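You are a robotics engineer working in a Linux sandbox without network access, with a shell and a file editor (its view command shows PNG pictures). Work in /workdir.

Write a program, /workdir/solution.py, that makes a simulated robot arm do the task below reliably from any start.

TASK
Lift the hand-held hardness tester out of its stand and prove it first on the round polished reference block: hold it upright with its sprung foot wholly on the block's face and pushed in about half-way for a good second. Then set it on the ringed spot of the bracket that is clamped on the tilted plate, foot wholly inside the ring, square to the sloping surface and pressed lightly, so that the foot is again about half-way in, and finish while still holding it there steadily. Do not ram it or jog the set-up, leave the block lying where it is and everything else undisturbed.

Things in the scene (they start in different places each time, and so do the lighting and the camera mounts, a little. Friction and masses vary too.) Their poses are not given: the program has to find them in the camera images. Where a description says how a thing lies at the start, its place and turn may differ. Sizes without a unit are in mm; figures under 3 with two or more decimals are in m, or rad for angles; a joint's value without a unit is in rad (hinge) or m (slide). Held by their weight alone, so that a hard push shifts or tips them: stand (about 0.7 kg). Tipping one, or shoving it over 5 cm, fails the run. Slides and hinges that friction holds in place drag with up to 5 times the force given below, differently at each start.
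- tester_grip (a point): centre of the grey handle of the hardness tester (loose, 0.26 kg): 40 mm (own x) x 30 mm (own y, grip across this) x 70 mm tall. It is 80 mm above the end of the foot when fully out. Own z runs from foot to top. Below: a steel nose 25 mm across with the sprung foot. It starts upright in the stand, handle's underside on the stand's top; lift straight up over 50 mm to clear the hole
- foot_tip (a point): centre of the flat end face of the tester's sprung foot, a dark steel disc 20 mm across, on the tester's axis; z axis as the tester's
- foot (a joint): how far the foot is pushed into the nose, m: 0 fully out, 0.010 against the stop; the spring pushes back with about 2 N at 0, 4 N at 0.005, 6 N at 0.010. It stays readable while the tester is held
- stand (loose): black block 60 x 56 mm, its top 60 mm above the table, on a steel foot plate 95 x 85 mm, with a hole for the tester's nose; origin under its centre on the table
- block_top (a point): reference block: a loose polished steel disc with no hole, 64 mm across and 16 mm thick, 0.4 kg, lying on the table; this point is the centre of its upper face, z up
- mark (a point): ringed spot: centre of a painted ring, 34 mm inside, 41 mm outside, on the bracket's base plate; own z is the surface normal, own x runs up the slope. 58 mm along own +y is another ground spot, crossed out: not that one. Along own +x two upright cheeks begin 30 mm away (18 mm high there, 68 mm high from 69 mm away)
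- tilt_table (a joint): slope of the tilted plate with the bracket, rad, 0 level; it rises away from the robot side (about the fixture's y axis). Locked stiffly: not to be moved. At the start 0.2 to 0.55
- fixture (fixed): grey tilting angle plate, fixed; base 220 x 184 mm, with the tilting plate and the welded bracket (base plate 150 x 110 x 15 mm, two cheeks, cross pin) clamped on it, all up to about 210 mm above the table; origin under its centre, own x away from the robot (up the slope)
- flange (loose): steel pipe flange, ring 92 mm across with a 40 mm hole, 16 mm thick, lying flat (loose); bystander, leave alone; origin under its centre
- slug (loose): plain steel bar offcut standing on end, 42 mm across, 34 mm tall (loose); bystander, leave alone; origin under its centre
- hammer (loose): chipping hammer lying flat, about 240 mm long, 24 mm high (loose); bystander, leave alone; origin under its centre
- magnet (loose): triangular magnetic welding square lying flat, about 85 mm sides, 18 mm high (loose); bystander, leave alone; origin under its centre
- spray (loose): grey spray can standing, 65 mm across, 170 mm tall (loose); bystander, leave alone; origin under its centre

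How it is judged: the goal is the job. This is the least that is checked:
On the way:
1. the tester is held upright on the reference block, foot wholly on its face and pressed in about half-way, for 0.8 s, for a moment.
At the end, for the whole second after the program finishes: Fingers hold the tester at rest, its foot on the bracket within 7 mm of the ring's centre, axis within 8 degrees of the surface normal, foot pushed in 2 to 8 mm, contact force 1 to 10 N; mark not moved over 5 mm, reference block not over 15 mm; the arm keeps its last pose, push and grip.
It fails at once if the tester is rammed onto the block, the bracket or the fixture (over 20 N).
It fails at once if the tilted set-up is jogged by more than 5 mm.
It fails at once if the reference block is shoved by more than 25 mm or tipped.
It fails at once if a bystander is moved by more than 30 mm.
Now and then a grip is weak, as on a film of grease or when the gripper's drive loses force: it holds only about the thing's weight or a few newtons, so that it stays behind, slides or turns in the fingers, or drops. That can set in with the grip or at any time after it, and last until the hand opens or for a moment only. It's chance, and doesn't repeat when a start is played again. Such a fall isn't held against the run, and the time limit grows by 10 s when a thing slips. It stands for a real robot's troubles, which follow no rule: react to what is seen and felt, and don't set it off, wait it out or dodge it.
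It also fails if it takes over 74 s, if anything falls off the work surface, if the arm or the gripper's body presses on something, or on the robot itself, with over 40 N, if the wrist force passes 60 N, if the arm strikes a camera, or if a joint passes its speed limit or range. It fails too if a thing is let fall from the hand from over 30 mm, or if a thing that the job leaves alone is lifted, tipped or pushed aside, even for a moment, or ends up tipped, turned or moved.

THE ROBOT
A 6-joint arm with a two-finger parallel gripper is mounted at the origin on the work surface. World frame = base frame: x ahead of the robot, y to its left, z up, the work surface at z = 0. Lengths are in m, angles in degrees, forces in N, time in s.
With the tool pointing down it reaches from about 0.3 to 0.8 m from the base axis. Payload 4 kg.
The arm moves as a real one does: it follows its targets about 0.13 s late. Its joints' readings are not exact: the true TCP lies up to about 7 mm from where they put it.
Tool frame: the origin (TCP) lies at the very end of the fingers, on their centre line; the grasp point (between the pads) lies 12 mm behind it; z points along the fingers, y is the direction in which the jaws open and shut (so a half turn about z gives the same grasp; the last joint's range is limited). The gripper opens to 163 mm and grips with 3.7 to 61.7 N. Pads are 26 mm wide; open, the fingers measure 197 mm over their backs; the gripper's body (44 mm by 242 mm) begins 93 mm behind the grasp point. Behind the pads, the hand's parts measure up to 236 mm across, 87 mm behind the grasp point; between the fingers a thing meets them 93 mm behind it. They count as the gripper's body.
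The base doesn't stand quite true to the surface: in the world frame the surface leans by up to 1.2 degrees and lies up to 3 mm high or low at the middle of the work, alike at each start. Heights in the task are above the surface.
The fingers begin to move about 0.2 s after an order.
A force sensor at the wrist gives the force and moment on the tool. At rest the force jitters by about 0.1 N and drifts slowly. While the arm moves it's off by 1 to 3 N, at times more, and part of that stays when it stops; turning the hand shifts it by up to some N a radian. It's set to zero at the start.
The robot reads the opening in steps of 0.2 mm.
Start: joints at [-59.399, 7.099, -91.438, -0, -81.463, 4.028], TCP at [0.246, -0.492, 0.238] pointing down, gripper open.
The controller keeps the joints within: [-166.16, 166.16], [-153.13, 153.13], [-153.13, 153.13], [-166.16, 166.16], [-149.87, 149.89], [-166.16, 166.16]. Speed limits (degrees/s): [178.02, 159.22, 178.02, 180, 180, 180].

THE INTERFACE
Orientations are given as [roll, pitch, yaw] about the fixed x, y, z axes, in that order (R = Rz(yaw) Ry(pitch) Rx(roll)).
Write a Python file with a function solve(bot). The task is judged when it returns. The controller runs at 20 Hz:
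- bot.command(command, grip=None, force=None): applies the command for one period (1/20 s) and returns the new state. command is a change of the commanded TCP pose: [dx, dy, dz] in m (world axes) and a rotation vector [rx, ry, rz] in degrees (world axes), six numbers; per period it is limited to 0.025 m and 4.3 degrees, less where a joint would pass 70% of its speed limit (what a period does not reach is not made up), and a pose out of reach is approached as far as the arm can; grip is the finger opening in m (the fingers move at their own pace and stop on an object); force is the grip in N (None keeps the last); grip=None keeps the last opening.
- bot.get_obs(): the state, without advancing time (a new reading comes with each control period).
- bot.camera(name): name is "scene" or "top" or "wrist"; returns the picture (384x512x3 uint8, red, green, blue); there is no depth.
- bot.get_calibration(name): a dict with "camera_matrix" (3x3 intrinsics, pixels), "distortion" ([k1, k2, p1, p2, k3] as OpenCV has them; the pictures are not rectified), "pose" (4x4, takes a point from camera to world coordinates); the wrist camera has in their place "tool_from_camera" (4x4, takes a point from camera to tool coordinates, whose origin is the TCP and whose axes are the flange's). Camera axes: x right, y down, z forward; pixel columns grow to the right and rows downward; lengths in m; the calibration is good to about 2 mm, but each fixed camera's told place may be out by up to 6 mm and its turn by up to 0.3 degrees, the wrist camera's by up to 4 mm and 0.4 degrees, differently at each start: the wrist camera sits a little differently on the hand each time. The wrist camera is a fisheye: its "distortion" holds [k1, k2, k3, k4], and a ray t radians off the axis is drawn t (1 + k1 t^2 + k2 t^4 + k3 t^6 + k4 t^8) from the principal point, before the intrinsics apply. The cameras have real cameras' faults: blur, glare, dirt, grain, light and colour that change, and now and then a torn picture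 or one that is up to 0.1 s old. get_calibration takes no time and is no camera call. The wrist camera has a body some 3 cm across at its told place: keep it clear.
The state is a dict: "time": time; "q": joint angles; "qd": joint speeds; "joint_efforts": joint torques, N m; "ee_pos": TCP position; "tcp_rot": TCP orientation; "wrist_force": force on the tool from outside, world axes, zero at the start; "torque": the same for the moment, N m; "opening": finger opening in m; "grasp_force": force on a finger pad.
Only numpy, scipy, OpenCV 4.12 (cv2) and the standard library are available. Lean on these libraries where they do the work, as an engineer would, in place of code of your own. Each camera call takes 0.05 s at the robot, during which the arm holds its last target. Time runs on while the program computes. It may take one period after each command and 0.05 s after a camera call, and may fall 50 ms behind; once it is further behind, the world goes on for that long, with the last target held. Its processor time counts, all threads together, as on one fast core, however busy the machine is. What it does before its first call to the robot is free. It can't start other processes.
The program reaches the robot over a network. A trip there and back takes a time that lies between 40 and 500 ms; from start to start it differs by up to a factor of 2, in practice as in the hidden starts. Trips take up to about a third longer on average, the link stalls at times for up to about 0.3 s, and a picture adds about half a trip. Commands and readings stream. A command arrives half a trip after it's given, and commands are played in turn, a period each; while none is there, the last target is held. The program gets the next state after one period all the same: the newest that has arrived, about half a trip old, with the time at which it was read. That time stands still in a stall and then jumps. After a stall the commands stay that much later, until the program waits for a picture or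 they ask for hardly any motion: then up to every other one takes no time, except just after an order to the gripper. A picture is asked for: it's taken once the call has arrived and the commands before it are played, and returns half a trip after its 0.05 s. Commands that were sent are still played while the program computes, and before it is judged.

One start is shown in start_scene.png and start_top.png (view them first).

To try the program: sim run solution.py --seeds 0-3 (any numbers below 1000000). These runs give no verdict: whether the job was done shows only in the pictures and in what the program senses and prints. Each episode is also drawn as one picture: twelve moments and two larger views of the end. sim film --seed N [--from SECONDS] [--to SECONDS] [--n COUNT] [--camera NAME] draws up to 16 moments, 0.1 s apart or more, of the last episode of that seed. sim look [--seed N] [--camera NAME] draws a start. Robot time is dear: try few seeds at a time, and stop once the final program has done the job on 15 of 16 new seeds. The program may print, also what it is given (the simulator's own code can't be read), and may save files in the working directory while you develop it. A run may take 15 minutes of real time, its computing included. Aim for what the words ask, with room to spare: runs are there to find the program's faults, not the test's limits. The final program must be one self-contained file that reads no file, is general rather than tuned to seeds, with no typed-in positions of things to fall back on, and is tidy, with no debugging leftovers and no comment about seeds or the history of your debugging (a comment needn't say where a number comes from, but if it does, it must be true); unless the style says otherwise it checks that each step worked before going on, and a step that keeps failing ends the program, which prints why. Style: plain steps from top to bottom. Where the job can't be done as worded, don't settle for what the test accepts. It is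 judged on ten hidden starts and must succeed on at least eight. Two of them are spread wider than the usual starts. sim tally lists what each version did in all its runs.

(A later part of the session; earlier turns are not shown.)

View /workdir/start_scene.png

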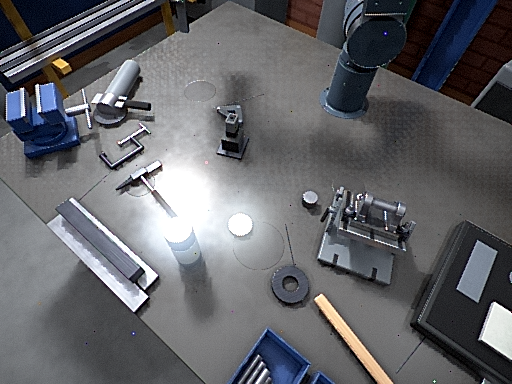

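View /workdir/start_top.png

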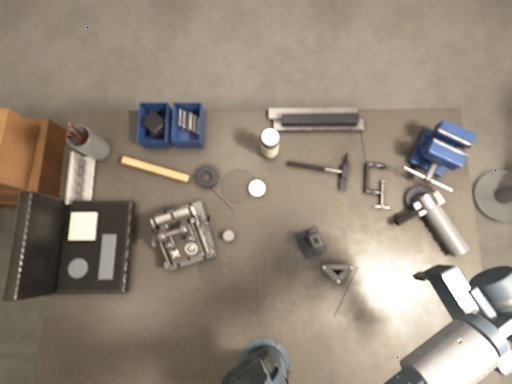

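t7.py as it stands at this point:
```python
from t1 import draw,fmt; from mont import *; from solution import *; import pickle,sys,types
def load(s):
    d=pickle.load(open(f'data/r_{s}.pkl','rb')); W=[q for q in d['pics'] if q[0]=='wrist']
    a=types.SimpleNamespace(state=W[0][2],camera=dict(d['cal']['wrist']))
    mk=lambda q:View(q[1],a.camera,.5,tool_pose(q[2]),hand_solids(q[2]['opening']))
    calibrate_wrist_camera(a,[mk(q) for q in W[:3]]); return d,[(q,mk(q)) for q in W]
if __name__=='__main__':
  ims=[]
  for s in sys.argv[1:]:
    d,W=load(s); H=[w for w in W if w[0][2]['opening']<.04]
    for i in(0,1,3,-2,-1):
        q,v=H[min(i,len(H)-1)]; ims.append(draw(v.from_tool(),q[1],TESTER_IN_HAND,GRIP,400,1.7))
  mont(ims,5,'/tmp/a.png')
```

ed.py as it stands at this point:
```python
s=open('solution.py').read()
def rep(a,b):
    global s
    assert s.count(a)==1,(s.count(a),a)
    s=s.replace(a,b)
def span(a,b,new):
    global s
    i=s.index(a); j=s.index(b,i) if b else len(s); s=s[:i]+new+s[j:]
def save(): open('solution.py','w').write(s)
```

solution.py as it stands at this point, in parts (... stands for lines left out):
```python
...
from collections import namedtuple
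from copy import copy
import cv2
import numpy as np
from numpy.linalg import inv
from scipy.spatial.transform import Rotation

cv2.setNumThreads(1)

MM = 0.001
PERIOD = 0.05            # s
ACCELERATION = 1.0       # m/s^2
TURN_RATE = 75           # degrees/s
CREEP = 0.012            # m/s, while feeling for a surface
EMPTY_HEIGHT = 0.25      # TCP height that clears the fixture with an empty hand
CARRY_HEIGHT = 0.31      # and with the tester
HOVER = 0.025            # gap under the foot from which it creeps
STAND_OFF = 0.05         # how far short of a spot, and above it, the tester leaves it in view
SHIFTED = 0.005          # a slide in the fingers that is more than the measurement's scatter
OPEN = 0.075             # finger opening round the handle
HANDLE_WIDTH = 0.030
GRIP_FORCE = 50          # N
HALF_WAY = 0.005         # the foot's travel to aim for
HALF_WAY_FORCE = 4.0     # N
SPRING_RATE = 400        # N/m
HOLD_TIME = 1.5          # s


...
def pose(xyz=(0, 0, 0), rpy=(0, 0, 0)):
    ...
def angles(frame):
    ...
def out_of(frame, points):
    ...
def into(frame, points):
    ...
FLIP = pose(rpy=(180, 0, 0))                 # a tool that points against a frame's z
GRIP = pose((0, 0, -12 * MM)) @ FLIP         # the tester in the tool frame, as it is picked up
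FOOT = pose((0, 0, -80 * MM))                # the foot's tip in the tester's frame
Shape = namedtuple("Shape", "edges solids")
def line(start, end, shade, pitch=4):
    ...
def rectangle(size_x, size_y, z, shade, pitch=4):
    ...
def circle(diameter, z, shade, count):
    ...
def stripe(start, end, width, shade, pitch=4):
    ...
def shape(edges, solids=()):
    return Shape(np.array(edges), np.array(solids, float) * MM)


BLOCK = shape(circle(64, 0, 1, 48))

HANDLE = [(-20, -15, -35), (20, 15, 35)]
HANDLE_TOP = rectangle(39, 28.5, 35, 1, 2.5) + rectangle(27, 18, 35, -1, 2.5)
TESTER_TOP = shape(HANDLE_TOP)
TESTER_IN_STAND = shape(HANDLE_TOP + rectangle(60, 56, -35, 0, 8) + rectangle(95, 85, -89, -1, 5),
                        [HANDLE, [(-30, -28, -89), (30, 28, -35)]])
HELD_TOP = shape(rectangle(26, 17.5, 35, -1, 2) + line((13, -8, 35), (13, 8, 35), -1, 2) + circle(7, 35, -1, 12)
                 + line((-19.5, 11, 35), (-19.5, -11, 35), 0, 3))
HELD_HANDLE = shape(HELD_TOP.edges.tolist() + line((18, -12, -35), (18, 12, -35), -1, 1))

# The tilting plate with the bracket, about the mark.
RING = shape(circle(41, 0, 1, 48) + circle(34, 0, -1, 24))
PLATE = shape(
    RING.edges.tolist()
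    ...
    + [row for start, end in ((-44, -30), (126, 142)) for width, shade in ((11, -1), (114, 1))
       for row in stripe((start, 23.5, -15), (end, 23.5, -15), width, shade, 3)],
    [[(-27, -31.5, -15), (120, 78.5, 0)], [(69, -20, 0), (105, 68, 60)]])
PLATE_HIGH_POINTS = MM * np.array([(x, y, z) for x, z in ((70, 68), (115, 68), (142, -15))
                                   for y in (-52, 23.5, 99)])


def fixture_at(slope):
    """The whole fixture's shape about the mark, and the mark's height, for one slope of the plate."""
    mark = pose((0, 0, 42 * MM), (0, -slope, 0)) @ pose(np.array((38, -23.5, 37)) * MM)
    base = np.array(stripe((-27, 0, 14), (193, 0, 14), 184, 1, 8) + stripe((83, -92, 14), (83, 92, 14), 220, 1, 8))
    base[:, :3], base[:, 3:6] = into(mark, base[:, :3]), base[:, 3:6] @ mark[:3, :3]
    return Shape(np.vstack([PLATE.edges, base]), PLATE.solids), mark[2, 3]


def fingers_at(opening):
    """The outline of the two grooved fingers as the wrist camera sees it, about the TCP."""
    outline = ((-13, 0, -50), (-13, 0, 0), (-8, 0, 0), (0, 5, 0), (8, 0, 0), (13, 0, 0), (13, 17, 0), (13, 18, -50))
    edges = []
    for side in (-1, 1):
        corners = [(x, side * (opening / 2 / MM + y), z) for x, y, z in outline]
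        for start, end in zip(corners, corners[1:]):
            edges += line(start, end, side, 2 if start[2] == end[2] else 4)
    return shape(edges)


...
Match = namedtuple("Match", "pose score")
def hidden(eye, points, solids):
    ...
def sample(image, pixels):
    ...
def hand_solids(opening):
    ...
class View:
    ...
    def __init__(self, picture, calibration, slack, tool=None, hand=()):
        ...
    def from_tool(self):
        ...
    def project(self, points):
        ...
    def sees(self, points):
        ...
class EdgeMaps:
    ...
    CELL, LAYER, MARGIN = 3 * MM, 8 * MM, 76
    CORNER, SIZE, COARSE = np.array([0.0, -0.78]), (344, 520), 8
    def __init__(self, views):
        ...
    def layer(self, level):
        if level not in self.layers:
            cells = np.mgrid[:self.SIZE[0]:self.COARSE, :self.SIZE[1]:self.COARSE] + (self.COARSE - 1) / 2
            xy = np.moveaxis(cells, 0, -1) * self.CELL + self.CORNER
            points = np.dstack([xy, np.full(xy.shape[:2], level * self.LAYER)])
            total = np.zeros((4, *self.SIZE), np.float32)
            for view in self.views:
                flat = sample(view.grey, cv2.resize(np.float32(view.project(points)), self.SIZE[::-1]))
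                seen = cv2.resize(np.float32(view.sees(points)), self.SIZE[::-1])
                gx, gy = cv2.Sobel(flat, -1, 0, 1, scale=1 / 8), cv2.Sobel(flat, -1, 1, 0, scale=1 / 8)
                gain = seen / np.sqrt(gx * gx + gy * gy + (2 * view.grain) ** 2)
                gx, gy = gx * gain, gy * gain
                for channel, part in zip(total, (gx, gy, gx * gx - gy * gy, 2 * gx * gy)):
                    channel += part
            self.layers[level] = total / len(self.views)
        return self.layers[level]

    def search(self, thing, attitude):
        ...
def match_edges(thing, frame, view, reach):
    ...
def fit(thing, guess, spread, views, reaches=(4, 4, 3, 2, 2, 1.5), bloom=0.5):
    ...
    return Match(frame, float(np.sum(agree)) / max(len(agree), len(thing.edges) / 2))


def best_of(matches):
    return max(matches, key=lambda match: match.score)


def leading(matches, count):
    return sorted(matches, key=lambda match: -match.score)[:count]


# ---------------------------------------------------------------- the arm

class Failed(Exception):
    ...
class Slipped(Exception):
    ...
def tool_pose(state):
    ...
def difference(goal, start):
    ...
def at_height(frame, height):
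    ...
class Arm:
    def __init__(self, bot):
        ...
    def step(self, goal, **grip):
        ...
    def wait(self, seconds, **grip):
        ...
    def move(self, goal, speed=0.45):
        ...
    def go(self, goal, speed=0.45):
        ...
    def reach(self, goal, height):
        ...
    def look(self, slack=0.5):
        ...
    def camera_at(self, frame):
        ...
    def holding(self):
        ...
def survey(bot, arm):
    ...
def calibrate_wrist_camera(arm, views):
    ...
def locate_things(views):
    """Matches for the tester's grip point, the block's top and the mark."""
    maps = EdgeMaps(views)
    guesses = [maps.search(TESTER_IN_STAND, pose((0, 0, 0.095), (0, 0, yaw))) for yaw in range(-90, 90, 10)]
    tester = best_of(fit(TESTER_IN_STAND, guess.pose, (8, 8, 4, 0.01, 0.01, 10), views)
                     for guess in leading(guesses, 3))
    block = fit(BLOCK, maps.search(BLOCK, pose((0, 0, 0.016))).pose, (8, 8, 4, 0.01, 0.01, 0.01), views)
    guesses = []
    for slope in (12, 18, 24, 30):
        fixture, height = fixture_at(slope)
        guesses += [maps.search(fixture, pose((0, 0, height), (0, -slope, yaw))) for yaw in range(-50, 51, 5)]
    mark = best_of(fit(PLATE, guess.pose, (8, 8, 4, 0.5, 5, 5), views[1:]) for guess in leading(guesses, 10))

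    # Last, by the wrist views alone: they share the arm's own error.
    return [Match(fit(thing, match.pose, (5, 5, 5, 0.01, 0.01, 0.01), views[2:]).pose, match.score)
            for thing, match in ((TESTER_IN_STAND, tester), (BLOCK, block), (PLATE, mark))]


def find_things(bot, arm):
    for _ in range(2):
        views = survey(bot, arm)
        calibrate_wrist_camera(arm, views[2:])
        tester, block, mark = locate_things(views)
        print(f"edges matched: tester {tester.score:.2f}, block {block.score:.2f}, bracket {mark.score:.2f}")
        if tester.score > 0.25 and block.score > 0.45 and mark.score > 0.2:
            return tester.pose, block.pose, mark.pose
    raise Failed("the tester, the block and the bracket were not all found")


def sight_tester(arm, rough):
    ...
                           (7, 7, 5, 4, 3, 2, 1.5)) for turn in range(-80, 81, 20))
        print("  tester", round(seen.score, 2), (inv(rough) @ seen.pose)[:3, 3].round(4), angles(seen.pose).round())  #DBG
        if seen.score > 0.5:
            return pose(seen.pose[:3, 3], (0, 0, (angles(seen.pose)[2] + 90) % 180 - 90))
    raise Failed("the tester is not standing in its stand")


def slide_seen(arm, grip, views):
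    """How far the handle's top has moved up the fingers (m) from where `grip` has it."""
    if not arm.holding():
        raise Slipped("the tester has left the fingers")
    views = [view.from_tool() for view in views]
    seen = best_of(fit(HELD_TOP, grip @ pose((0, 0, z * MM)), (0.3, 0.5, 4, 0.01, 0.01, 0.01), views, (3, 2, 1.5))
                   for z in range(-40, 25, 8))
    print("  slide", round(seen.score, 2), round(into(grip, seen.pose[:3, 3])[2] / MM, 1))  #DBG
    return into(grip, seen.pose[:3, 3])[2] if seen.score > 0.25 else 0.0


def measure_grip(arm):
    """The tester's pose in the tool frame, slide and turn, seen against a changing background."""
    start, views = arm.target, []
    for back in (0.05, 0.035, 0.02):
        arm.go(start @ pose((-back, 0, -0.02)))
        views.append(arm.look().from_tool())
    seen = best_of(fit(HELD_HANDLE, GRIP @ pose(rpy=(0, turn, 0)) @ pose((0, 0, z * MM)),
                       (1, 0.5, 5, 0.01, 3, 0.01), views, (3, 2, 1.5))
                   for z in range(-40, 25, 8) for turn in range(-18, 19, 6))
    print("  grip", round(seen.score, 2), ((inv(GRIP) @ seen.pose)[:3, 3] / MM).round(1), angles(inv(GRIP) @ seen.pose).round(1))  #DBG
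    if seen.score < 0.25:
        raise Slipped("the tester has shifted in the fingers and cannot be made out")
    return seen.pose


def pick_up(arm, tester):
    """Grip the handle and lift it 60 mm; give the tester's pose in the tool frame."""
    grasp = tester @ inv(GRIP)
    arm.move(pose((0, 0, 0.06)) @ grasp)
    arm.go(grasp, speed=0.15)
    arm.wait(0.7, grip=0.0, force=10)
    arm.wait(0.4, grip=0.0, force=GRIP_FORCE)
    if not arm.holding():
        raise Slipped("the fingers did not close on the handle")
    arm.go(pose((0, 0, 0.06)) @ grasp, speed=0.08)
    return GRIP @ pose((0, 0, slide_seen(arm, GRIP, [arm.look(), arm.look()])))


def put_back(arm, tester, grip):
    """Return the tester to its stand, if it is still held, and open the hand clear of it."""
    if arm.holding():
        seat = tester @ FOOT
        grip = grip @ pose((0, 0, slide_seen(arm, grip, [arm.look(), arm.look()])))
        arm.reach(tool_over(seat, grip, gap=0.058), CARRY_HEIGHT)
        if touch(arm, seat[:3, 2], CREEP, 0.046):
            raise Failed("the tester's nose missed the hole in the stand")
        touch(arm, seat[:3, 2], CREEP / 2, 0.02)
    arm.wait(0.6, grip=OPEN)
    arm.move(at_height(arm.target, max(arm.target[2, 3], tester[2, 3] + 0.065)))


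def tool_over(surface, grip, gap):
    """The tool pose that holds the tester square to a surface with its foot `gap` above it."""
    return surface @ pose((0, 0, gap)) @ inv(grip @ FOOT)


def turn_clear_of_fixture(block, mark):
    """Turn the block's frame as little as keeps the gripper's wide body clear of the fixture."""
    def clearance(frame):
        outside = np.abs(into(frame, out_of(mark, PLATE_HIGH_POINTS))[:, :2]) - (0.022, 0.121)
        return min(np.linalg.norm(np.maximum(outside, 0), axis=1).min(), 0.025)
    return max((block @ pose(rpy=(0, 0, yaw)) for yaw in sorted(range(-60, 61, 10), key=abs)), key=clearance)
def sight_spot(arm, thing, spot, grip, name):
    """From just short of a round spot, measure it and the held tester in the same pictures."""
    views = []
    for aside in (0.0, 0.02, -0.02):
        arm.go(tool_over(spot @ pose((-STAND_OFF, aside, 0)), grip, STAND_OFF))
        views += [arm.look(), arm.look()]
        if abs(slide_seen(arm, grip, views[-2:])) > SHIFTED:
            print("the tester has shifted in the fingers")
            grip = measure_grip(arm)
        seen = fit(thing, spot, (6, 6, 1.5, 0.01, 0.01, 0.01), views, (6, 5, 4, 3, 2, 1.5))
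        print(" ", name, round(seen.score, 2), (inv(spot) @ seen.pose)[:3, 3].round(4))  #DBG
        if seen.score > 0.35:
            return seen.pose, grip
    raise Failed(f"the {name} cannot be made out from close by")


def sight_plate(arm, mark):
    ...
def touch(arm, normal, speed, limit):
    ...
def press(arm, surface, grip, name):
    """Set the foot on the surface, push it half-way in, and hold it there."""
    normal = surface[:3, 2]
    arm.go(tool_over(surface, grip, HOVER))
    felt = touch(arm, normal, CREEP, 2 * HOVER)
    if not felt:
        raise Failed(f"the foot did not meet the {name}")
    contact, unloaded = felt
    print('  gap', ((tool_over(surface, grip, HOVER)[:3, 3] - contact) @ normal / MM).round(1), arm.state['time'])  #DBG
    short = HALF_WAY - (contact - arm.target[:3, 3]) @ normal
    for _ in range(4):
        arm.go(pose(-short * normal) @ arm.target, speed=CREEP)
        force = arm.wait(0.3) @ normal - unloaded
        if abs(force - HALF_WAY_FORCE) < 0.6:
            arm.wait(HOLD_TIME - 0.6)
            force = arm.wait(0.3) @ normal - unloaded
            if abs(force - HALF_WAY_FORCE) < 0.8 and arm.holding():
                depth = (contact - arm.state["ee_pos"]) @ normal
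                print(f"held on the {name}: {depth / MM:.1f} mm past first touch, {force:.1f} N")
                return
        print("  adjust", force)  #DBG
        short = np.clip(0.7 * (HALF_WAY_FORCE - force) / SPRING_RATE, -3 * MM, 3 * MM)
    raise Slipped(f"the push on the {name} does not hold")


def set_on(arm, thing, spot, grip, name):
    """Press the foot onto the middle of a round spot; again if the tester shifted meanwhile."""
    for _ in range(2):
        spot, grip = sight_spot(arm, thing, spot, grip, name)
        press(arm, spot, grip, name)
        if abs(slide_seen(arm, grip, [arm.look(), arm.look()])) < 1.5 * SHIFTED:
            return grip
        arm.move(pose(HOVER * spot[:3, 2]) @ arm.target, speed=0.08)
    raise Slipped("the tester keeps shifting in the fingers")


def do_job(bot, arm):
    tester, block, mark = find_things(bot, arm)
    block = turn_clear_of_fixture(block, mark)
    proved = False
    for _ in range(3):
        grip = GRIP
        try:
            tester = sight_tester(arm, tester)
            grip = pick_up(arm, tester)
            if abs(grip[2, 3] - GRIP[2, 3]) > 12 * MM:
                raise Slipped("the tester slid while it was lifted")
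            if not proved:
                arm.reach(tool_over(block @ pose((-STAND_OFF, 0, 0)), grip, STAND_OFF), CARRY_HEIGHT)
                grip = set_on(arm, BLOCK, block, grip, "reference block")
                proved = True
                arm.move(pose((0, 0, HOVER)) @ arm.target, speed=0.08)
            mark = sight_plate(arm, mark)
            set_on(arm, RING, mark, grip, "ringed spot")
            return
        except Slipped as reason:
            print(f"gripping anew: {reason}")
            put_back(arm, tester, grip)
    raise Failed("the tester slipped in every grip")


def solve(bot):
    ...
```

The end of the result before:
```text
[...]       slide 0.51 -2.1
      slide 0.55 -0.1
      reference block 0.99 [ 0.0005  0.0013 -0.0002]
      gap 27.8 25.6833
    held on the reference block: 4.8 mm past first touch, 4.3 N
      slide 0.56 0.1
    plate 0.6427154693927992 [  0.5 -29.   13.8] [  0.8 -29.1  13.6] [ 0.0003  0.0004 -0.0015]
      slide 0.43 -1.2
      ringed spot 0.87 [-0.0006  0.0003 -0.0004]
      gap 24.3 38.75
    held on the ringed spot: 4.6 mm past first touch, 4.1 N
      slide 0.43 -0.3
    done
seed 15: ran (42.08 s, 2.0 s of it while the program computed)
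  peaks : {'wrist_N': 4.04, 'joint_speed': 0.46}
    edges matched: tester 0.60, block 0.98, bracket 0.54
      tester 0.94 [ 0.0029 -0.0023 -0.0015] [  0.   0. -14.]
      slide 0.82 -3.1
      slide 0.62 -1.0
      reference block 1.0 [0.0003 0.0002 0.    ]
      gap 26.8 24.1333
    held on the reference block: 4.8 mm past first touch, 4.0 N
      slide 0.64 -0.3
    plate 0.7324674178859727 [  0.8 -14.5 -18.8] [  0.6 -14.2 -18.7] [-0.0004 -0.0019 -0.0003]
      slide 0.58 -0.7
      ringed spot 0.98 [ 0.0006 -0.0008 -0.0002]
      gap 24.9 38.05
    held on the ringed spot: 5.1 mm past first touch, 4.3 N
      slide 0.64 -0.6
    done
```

```bash
cd /workdir; cat > t10.py <<'E'
from t7 import *
d,W=load(7); H=[w for w in W if w[0][2]['opening']<.04]
ims=[draw(v.from_tool(),q[1],HELD_HANDLE,GRIP@pose((0,0,-.002)),400,1.7) for q,v in [H[i] for i in(0,2,8,9,10,11,12,13)]]
d,W=load(13); P=d['pics']
ims+=[cv2.resize(P[i][1][:300,60:360,::-1],(400,400)) for i in(2,5,6)]+[cv2.resize(P[0][1][60:360,200:500,::-1],(400,400))]
mont(ims,4,'/tmp/a.png')
V=[View(P[0][1]/2+P[1][1]/2,d['cal']['scene'],5),View(P[2][1]/2+P[3][1]/2,d['cal']['top'],5)]+[v for q,v in W[:3]]
for v in V[2:]: v.slack=2
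M=EdgeMaps(V); g=[M.search(fx,pose((0,0,h),(0,-s,y))) for s in(12,18,24,30) for fx,h in[fixture_at(s)] for y in range(-50,51,5)]
for m in leading(g,16): f=fit(PLATE,m.pose,(8,8,4,.5,5,5),V[1:]); print(round(m.score,3),fmt(m.pose),round(f.score,2))
ims=[]
for s in(12,7,0):
  L=pickle.load(open(f'data/r_{s}.pkl','rb'))['log'][-130:]; n=-tool_pose(L[-1][2])[:3,2]; t=np.array([l[2]['time'] for l in L]); R=tool_pose(L[-1][2])[:3,:3]
  F=np.array([l[2]['wrist_force'] for l in L])@R; z=np.array([l[2]['ee_pos']@n for l in L]); ims.append(plot([(t,F[:,0]),(t,F[:,1]),(t,-F[:,2]),(t,np.clip((z-z[-1])*1e3,-3,7))]))
mont(ims,1,'/tmp/b.png')
E
python3 t10.py
```

View /tmp/a.png

View /tmp/b.png

```text
0.152 [633.  315.   86.1] [  0. -12.   0.] 0.14
0.147 [624.  324.   88.9] [  0. -18.  -5.] 0.14
0.145 [627.  276.   88.9] [  0. -18.   0.] 0.14
0.144 [630.  279.   88.9] [ -0. -18.   5.] 0.11
0.141 [633.  324.   86.1] [ -0. -12.  -5.] 0.15
0.136 [546.  369.   86.1] [  0. -12.   5.] 0.18
0.129 [624. 219.  93.] [  0. -30.  20.] 0.16
0.127 [615.  276.   91.3] [  0. -24.   0.] 0.14
0.124 [630.  285.   88.9] [  0. -18.  10.] 0.12
0.123 [396.   60.   86.1] [ -0. -12. -10.] 0.09
0.122 [390.   57.   88.9] [  0. -18. -15.] 0.08
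0.121 [594. 366.  93.] [ -0. -30.  -5.] 0.17
0.12 [627.  219.   91.3] [  0. -24.  20.] 0.14
0.12 [621.  315.   88.9] [ -0. -18. -10.] 0.12
0.12 [591. 357.  93.] [  0. -30.   0.] 0.16
0.118 [636.  336.   86.1] [  0. -12.  10.] 0.13
```

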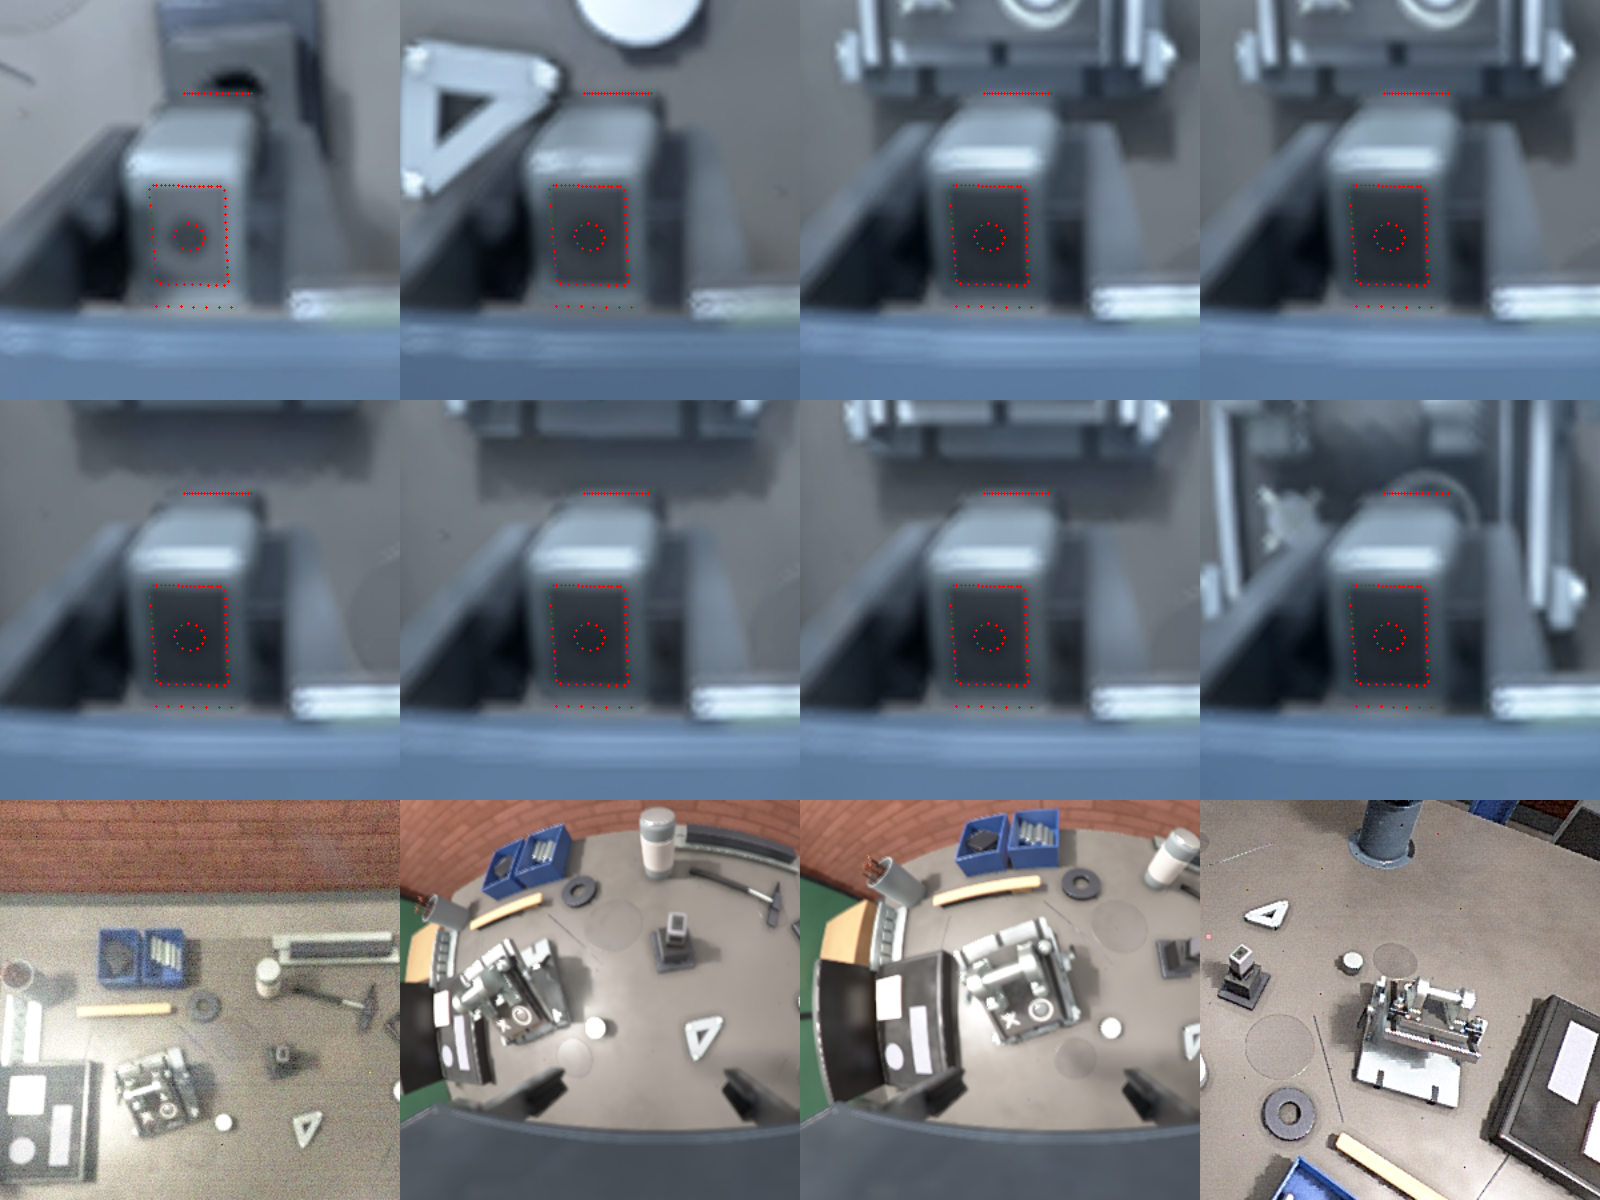

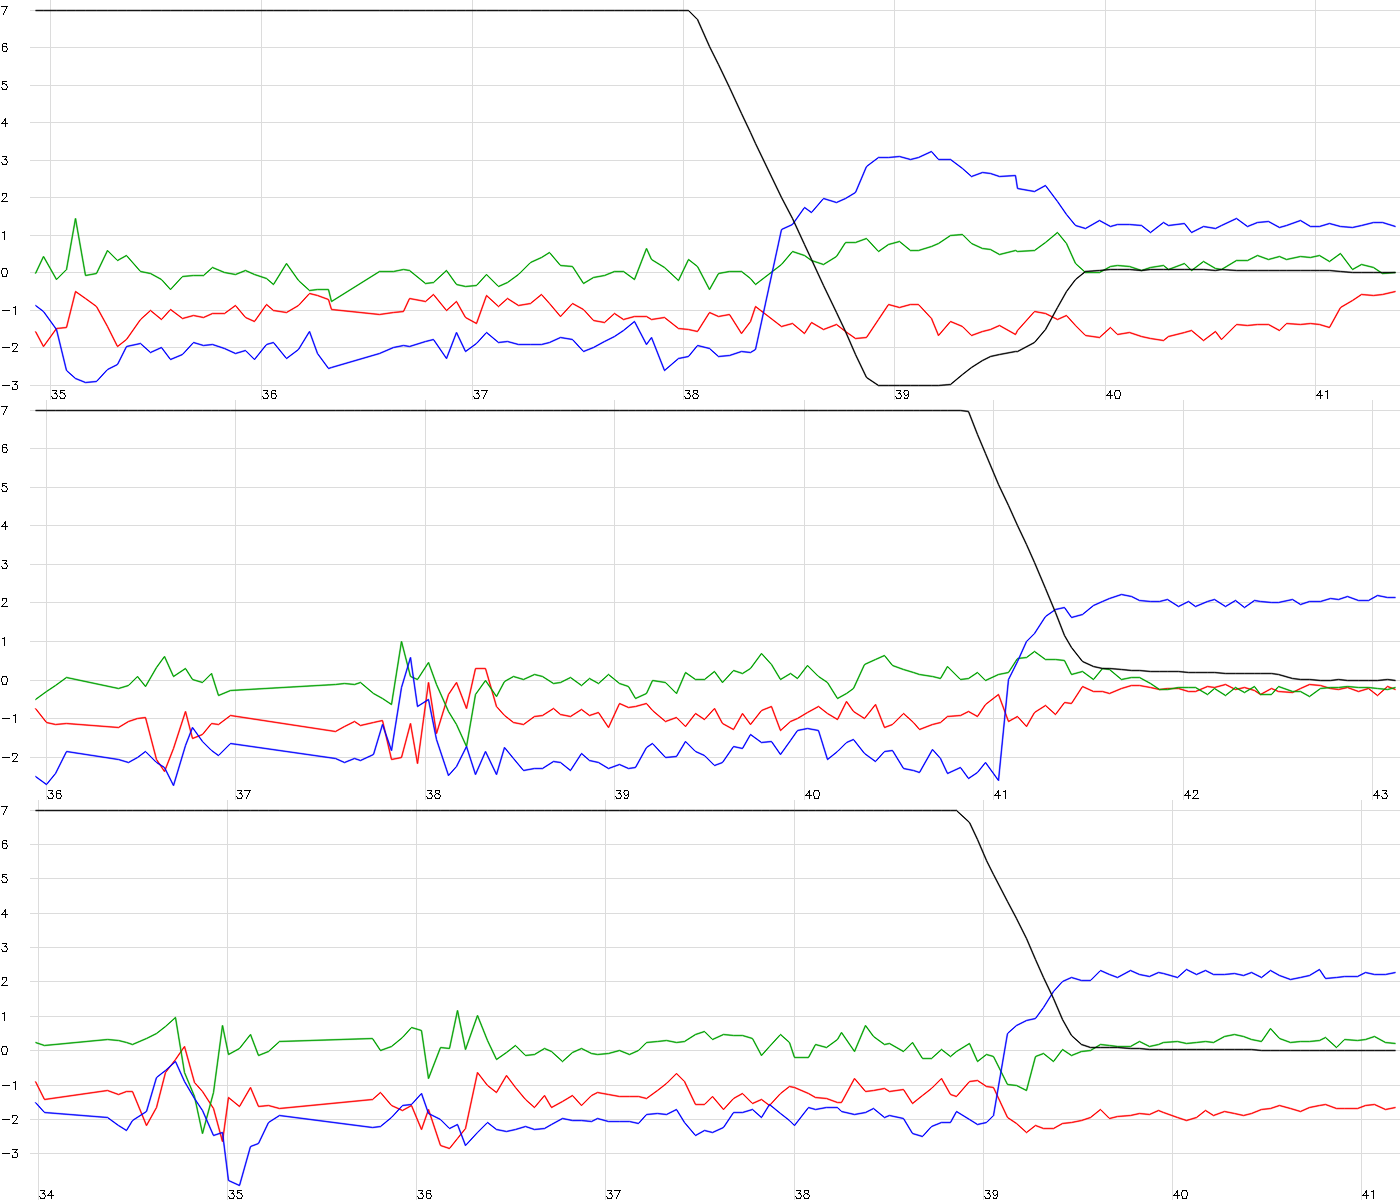

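```bash
cd /workdir; cat > t11.py <<'E'
from t7 import *; import glob,time
from multiprocessing import Pool
def sv(s):
    d,W=load(s); P=d['pics']
    V=[View(P[0][1]/2+P[1][1]/2,d['cal']['scene'],5),View(P[2][1]/2+P[3][1]/2,d['cal']['top'],5)]+[v for q,v in W[:3]]
    for v in V[2:]: v.slack=2
    return V
def one(s):
    V=sv(s); M=EdgeMaps(V); M2=EdgeMaps(V[1:]); near=Shape(PLATE.edges[PLATE.edges[:,0]<.03],None)
    def G(M,th,sl,ya): return [M.search(th or fx,pose((0,0,h),(0,-s,y))) for s in sl for fx,h in[fixture_at(s)] for y in ya]
    gs=[G(M,None,(12,18,24,30),range(-50,51,5)),G(M,None,range(10,35,3),range(-45,46,3)),G(M2,PLATE,range(10,35,3),range(-45,46,3)),G(M2,near,(14,21,28),range(-50,51,5))]
    t=best_of(fit(PLATE,m.pose,(8,8,4,.5,5,5),V[1:]) for g in gs for m in leading(g,4)); o=''
    for g in gs:
        ok=[np.linalg.norm((m.pose-t.pose)[:2,3])<.01 for m in g]
        o+=' | %.2f %.2f'%(max([0]+[m.score for m,k in zip(g,ok) if k]),max([0]+[m.score for m,k in zip(g,ok) if not k]))
    return f'{s:>3}{o}   {fmt(t.pose)} {t.score:.2f}'
if __name__=='__main__':
    for r in Pool(4).map(one,[f[7:-4] for f in sorted(glob.glob('data/r_*'))]): print(r)
E
OMP_NUM_THREADS=1 OPENBLAS_NUM_THREADS=1 python3 t11.py
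```

```text
  0 | 0.35 0.12 | 0.37 0.14 | 0.40 0.15 | 0.33 0.15   [ 537.  -123.8   83.7] [  1.  -16.2  10.8] 0.56
  1 | 0.30 0.11 | 0.30 0.14 | 0.42 0.11 | 0.44 0.17   [560.9  15.6  82.6] [ -0.1 -14.2   6.7] 0.70
 10 | 0.30 0.16 | 0.33 0.15 | 0.46 0.15 | 0.46 0.13   [496.2 180.9  80.5] [ 0.5 -9.5  0.7] 0.68
 11 | 0.29 0.13 | 0.29 0.16 | 0.30 0.13 | 0.23 0.18   [360.3 240.3  87.7] [ -0.  -20.1 -18.9] 0.58
 12 | 0.35 0.13 | 0.36 0.13 | 0.41 0.14 | 0.41 0.16   [562.8 142.6  86.9] [  0.5 -20.9  15.6] 0.76
 13 | 0.00 0.15 | 0.13 0.16 | 0.20 0.15 | 0.18 0.19   [443.2 266.   91.5] [  1.7 -28.2  17.1] 0.55
 14 | 0.17 0.13 | 0.21 0.13 | 0.29 0.14 | 0.29 0.15   [ 549.1 -102.5   89.2] [  0.5 -29.   13.8] 0.63
 15 | 0.24 0.15 | 0.30 0.15 | 0.27 0.17 | 0.25 0.17   [341.1 318.1  86.1] [  0.4 -14.4 -18.8] 0.54
  2 | 0.25 0.14 | 0.26 0.14 | 0.27 0.15 | 0.28 0.15   [393.1 193.3  91.3] [ -0.8 -23.  -16.5] 0.49
  3 | 0.34 0.19 | 0.33 0.21 | 0.33 0.16 | 0.30 0.18   [345.3 349.5  88. ] [  0.1 -13.8  -1. ] 0.61
  4 | 0.32 0.14 | 0.32 0.14 | 0.34 0.14 | 0.33 0.17   [449.4 284.3  90.8] [  0.  -27.5 -16.8] 0.61
  5 | 0.37 0.22 | 0.42 0.23 | 0.48 0.17 | 0.50 0.18   [ 566.  -299.9   80.7] [ -0.8 -11.1 -17.3] 0.75
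  6 | 0.34 0.14 | 0.35 0.18 | 0.38 0.17 | 0.35 0.15   [ 388.7 -350.    91.6] [ -0.8 -26.3  -5.3] 0.51
  7 | 0.24 0.19 | 0.27 0.20 | 0.34 0.30 | 0.40 0.32   [526.9 297.9  80.4] [  0.9 -13.9  -3.8] 0.67
  8 | 0.38 0.12 | 0.42 0.12 | 0.49 0.14 | 0.41 0.00   [422.3 203.   88.1] [  1.5 -20.1  11.6] 0.67
  9 | 0.30 0.14 | 0.30 0.15 | 0.37 0.17 | 0.34 0.16   [ 436.  -306.9   88.8] [ -0.2 -15.5  10.4] 0.60
```

```bash
cd /workdir; cat > t12.py <<'E'
from t11 import *
class HP(EdgeMaps):
    def layer(s,l):
        if l not in s.layers:
            t=EdgeMaps.layer(s,l)
            for c in t: c-=cv2.blur(c,(s.k,s.k))
        return s.layers[l]
def one(s):
    V=sv(s); Ms=[EdgeMaps(V[1:])]
    for k,lay,vs in((9,8,V[1:]),(5,8,V[1:]),(7,4,V[1:]),(7,4,V[2:])): m=HP(vs); m.k=k; m.LAYER=lay*MM; Ms.append(m)
    gs=[[M.search(PLATE,pose((0,0,h-.002),(0,-s,y))) for s in range(11,32,4) for fx,h in[fixture_at(s)] for y in range(-44,45,4)] for M in Ms]
    t=best_of(fit(PLATE,m.pose,(8,8,4,.5,5,5),V[1:]) for g in gs for m in leading(g,4)); o=''
    for g in gs:
        e=[np.linalg.norm((m.pose-t.pose)[:2,3]) for m in g]
        o+=' | %.2f %.2f'%(max([0]+[m.score for m,k in zip(g,e) if k<.01]),max([0]+[m.score for m,k in zip(g,e) if k>.02]))
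    return f'{s:>3}{o}'
if __name__=='__main__':
    for r in Pool(4).map(one,[f[7:-4] for f in sorted(glob.glob('data/r_*'))]): print(r)
E
OMP_NUM_THREADS=1 OPENBLAS_NUM_THREADS=1 python3 t12.py
```

```text
  0 | 0.36 0.15 | 0.28 0.11 | 0.15 0.07 | 0.23 0.11 | 0.24 0.11
  1 | 0.42 0.11 | 0.34 0.09 | 0.19 0.05 | 0.29 0.07 | 0.41 0.08
 10 | 0.46 0.10 | 0.35 0.10 | 0.19 0.05 | 0.30 0.09 | 0.40 0.08
 11 | 0.28 0.13 | 0.22 0.09 | 0.12 0.05 | 0.19 0.08 | 0.25 0.09
 12 | 0.41 0.14 | 0.29 0.10 | 0.15 0.06 | 0.25 0.08 | 0.39 0.09
 13 | 0.20 0.16 | 0.14 0.09 | 0.09 0.06 | 0.12 0.09 | 0.19 0.11
 14 | 0.29 0.14 | 0.23 0.10 | 0.14 0.05 | 0.24 0.08 | 0.33 0.09
 15 | 0.25 0.16 | 0.23 0.12 | 0.14 0.06 | 0.19 0.09 | 0.21 0.10
  2 | 0.28 0.15 | 0.26 0.10 | 0.16 0.04 | 0.22 0.08 | 0.24 0.08
  3 | 0.33 0.16 | 0.26 0.12 | 0.17 0.07 | 0.23 0.08 | 0.19 0.09
  4 | 0.35 0.15 | 0.29 0.09 | 0.18 0.06 | 0.26 0.09 | 0.31 0.10
  5 | 0.47 0.14 | 0.36 0.10 | 0.19 0.06 | 0.31 0.08 | 0.33 0.10
  6 | 0.36 0.17 | 0.27 0.10 | 0.16 0.06 | 0.25 0.08 | 0.27 0.08
  7 | 0.34 0.13 | 0.27 0.10 | 0.15 0.06 | 0.22 0.08 | 0.24 0.09
  8 | 0.47 0.13 | 0.37 0.10 | 0.23 0.05 | 0.33 0.08 | 0.32 0.10
  9 | 0.33 0.14 | 0.27 0.10 | 0.14 0.05 | 0.24 0.08 | 0.29 0.09
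```

```bash
cd /workdir; python3 - <<'E'
from ed import *
span("def fixture_at","def fingers_at",'''def mark_attitude(slope, yaw):
    """The mark's height and turn: it swings with the plate about a hinge at the plate's low end."""
    height = 40 + 38 * np.sin(np.radians(slope)) + 37 * np.cos(np.radians(slope))
    return pose((0, 0, height * MM), (0, -slope, yaw))


''')
rep('''            self.layers[level] = total''','''            for channel in total:
                channel -= cv2.blur(channel, (9, 9))  # takes out glare and soft shadows
            self.layers[level] = total''')
span("    guesses = []\n","\n    # Last",'''    for subset in (views[1:], views[2:], views[1:2]):  # the scene camera sees the plate from behind
        maps = EdgeMaps(subset)
        guesses = [maps.search(PLATE, mark_attitude(slope, yaw))
                   for slope in range(10, 35, 4) for yaw in range(-48, 49, 4)]
        mark = best_of(fit(PLATE, guess.pose, (8, 8, 4, 0.5, 5, 5), views[1:]) for guess in leading(guesses, 10))
        if mark.score > 0.35:
            break
''')
rep('''"""Matches for the tester's grip point, the block's top and the mark."""''','''"""Matches for the tester's grip point, the block's top and the mark, from scene, top and wrist views."""''')
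rep("mark.score > 0.2:","mark.score > 0.27:")
span("def slide_seen","def put_back",'''def slide_seen(arm, grip, views):
    """How far the handle's top has moved up the fingers (m) from where `grip` has it; None if unseen."""
    if not arm.holding():
        raise Slipped("the tester has left the fingers")
    views = [view.from_tool() for view in views]
    tries = {z: fit(HELD_TOP, grip @ pose((0, 0, z * MM)), (0.2, 0.5, 4, 0.01, 0.01, 0.01), views, (3, 2, 1.5))
             for z in range(-40, 25, 8)}
    seen = unless_clearly_better(tries[0], best_of(tries.values()))
    print("  slide", round(seen.score, 2), round(into(grip, seen.pose[:3, 3])[2] / MM, 1))  #DBG
    return into(grip, seen.pose[:3, 3])[2] if seen.score > 0.25 else None


def has_shifted(arm, grip, views):
    return abs(slide_seen(arm, grip, views) or 0.0) > SHIFTED


def measure_grip(arm):
    """The tester's pose in the tool frame, slide and turn, seen against a changing background."""
    start, views = arm.target, []
    for back in (0.05, 0.035, 0.02):
        arm.go(start @ pose((-back, 0, -0.02)))
        views.append(arm.look().from_tool())

    def best_with(turns, spread):
        return best_of(fit(HELD_HANDLE, GRIP @ pose(rpy=(0, turn, 0)) @ pose((0, 0, z * MM)), spread, views,
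                           (3, 2, 1.5)) for z in range(-40, 25, 8) for turn in turns)

    seen = unless_clearly_better(best_with([0], (1, 0.5, 5, 0.01, 0.01, 0.01)),
                                 best_with(range(-18, 19, 6), (1, 0.5, 5, 0.01, 3, 0.01)))
    print("  grip", round(seen.score, 2), ((inv(GRIP) @ seen.pose)[:3, 3] / MM).round(1), angles(inv(GRIP) @ seen.pose).round(1))  #DBG
    if seen.score < 0.25:
        raise Slipped("the tester has shifted in the fingers and cannot be made out")
    return seen.pose


def pick_up(arm, tester):
    """Grip the handle and lift it out of the stand; give the tester's pose in the tool frame."""
    grasp = tester @ inv(GRIP)
    arm.move(pose((0, 0, LIFT)) @ grasp)
    arm.go(grasp, speed=0.15)
    empty = arm.wait(0.2)
    arm.wait(0.7, grip=0.0, force=GRIP_FORCE / 5)
    arm.wait(0.5, grip=0.0, force=GRIP_FORCE)
    if not arm.holding():
        arm.wait(0.5)
    if not arm.holding():
        raise Slipped("the fingers did not close on the handle")
    arm.go(pose((0, 0, LIFT)) @ grasp, speed=GENTLE)
    slide = slide_seen(arm, GRIP, [arm.look(), arm.look()])
    weight = empty[2] - arm.wait(0.2)[2]
    print("  weight", round(weight, 1))  #DBG
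    if weight < TESTER_WEIGHT / 2 and (slide is None or slide < -2 * SHIFTED):
        arm.wait(0.8, grip=OPEN)
        raise Slipped("the tester stayed in the stand")
    return GRIP @ pose((0, 0, slide or 0.0))


''')
rep("slide_seen(arm, grip, [arm.look(), arm.look()])))\n","slide_seen(arm, grip, [arm.look(), arm.look()]) or 0.0))\n")
rep("if abs(slide_seen(arm, grip, views[-2:])) > SHIFTED:","if has_shifted(arm, grip, views[-2:]):")
rep("if abs(slide_seen(arm, grip, [arm.look(), arm.look()])) < 1.5 * SHIFTED:","if not has_shifted(arm, grip, [arm.look(), arm.look()]):")
rep("def leading(",'''def unless_clearly_better(usual, other):
    return other if other.score > usual.score + 0.1 else usual


def leading(''')
rep("SHIFTED = 0.005 ","SHIFTED = 0.007 ")
rep("> 12 * MM:","> 2 * SHIFTED:")
rep("CREEP = 0.012 ","GENTLE = 0.08            # m/s, when lifting off something\nCREEP = 0.010 ")
rep("HANDLE_WIDTH = 0.030\n","LIFT = 0.06              # takes the foot clear of the stand\nHANDLE_WIDTH = 0.030\nTESTER_WEIGHT = 2.55     # N\n")
rep("rectangle(26, 17.5, 35, -1, 2) + line((13, -8, 35), (13, 8, 35), -1, 2) + circle(7, 35, -1, 12)\n                 + line","rectangle(25.5, 17, 35, -1, 1.5) + circle(7, 35, -1, 12)\n                 + line")
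span("    short = HALF","def set_on",'''    depth = HALF_WAY
    for _ in range(3):
        arm.move(pose(((contact - arm.target[:3, 3]) @ normal - depth) * normal) @ arm.target, speed=CREEP)
        arm.settle(0.7 * MM)
        forces = [arm.wait(HOLD_TIME / 3) @ normal - unloaded for _ in range(3)]
        if not arm.holding():
            raise Slipped("the tester has left the fingers")
        if all(abs(force - HALF_WAY_FORCE) < 1.0 for force in forces):
            depth = (contact - arm.state["ee_pos"]) @ normal
            print(f"held on the {name}: {depth / MM:.1f} mm past first touch, {forces[-1]:.1f} N")
            return
        print("  adjust", forces)  #DBG
        depth += np.clip(0.6 * (HALF_WAY_FORCE - forces[-1]) / SPRING_RATE, -HALF_WAY, HALF_WAY)
    raise Slipped(f"the push on the {name} does not hold")


''')
span("    def go(","    def reach",'''    def settle(self, tolerance):
        """Wait for the arm to come to rest on its target; tell whether it did."""
        self.wait(0.25)
        for _ in range(20):
            shift, turn = difference(self.target, tool_pose(self.state))
            if np.linalg.norm(shift) < tolerance and np.linalg.norm(turn) < 1 and np.abs(self.state["qd"]).max() < 1:
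                return True
            self.wait(PERIOD)
        return False

    def go(self, goal, speed=0.45):
        """Move, come to rest, and make up whatever the controller left out."""
        for _ in range(3):
            self.move(goal, speed)
            if self.settle(4 * MM):
                return
            if np.linalg.norm(self.wait(0.2)) > 15:
                raise Failed("the arm has run into something")
            self.target = tool_pose(self.state)
        raise Failed(f"the arm cannot reach {goal[:3, 3].round(3)}")

''')
save()
E
cat > t13.py <<'E'
from t11 import *; import io,contextlib
def one(s):
    d,W=load(s); H=[v for q,v in W if .02<q[2]['opening']<.04]; a=types.SimpleNamespace(holding=lambda:True)
    with contextlib.redirect_stdout(io.StringIO()):
        z=[slide_seen(a,GRIP@pose((0,0,-.003)),H[i:i+2]) for i in range(0,len(H)-1,2)]
    t=time.process_time(); r=locate_things(sv(s))
    return f'{s:>3} {[round(m.score,2) for m in r]} {time.process_time()-t:.1f}s {[None if k is None else round(float(k)*1e3,1) for k in z]}'
if __name__=='__main__':
    for r in Pool(4).map(one,[f[7:-4] for f in sorted(glob.glob('data/r_*'))]): print(r)
E
OMP_NUM_THREADS=1 OPENBLAS_NUM_THREADS=1 python3 t13.py
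```

```text
  0 [0.59, 0.87, 0.56] 2.8s [-2.9, -2.9, -1.6, -2.3]
  1 [0.57, 0.98, 0.7] 2.7s [-1.1, -0.7, -0.6, -0.3, -0.3, -0.4, -0.3]
 10 [0.64, 0.98, 0.68] 2.6s [1.3, 0.6, 0.9, 1.2, 1.2, 1.3]
 11 [0.56, 0.82, 0.58] 2.7s [-3.4, -3.4, -2.9, -2.9]
 12 [0.5, 0.98, 0.75] 2.7s [0.7, -0.5, -0.2, 0.4, 0.4, 0.5]
 13 [0.61, 0.97, 0.56] 2.7s []
 14 [0.52, 0.98, 0.64] 2.8s [-0.0, 0.8, 0.9, 0.5, -0.1, 0.8]
 15 [0.61, 0.98, 0.54] 2.4s [-0.1, -1.0, -0.2, -0.4, -0.4, -0.3]
  2 [0.29, 0.97, 0.48] 2.7s [-1.0, -1.5, -2.4, -2.4]
  3 [0.63, 0.96, 0.61] 2.6s [-0.4, 0.4, 0.4, -0.5, -0.5, -0.3, -0.3]
  4 [0.58, 0.99, 0.61] 2.6s [-0.1, -1.9, -1.8, -1.2, -1.0, 1.0, 0.9]
  5 [0.61, 0.99, 0.75] 2.7s [1.7, 1.6, 2.0, 2.0, 2.0, 2.1, 2.0]
  6 [0.52, 0.95, 0.52] 2.3s [-3.2, None, -6.8, None, -4.0, -3.6, -3.7]
  7 [0.64, 0.99, 0.67] 2.3s [0.9, 0.4, 0.2, 0.7, 0.7, 1.1, 1.3, 1.3]
  8 [0.62, 0.97, 0.67] 2.2s [-2.5, -2.3, -2.1, -2.2, -2.4, -2.5]
  9 [0.62, 0.83, 0.56] 2.5s [-2.6, -0.9, -0.9, -2.7, -2.4, -2.7]
```

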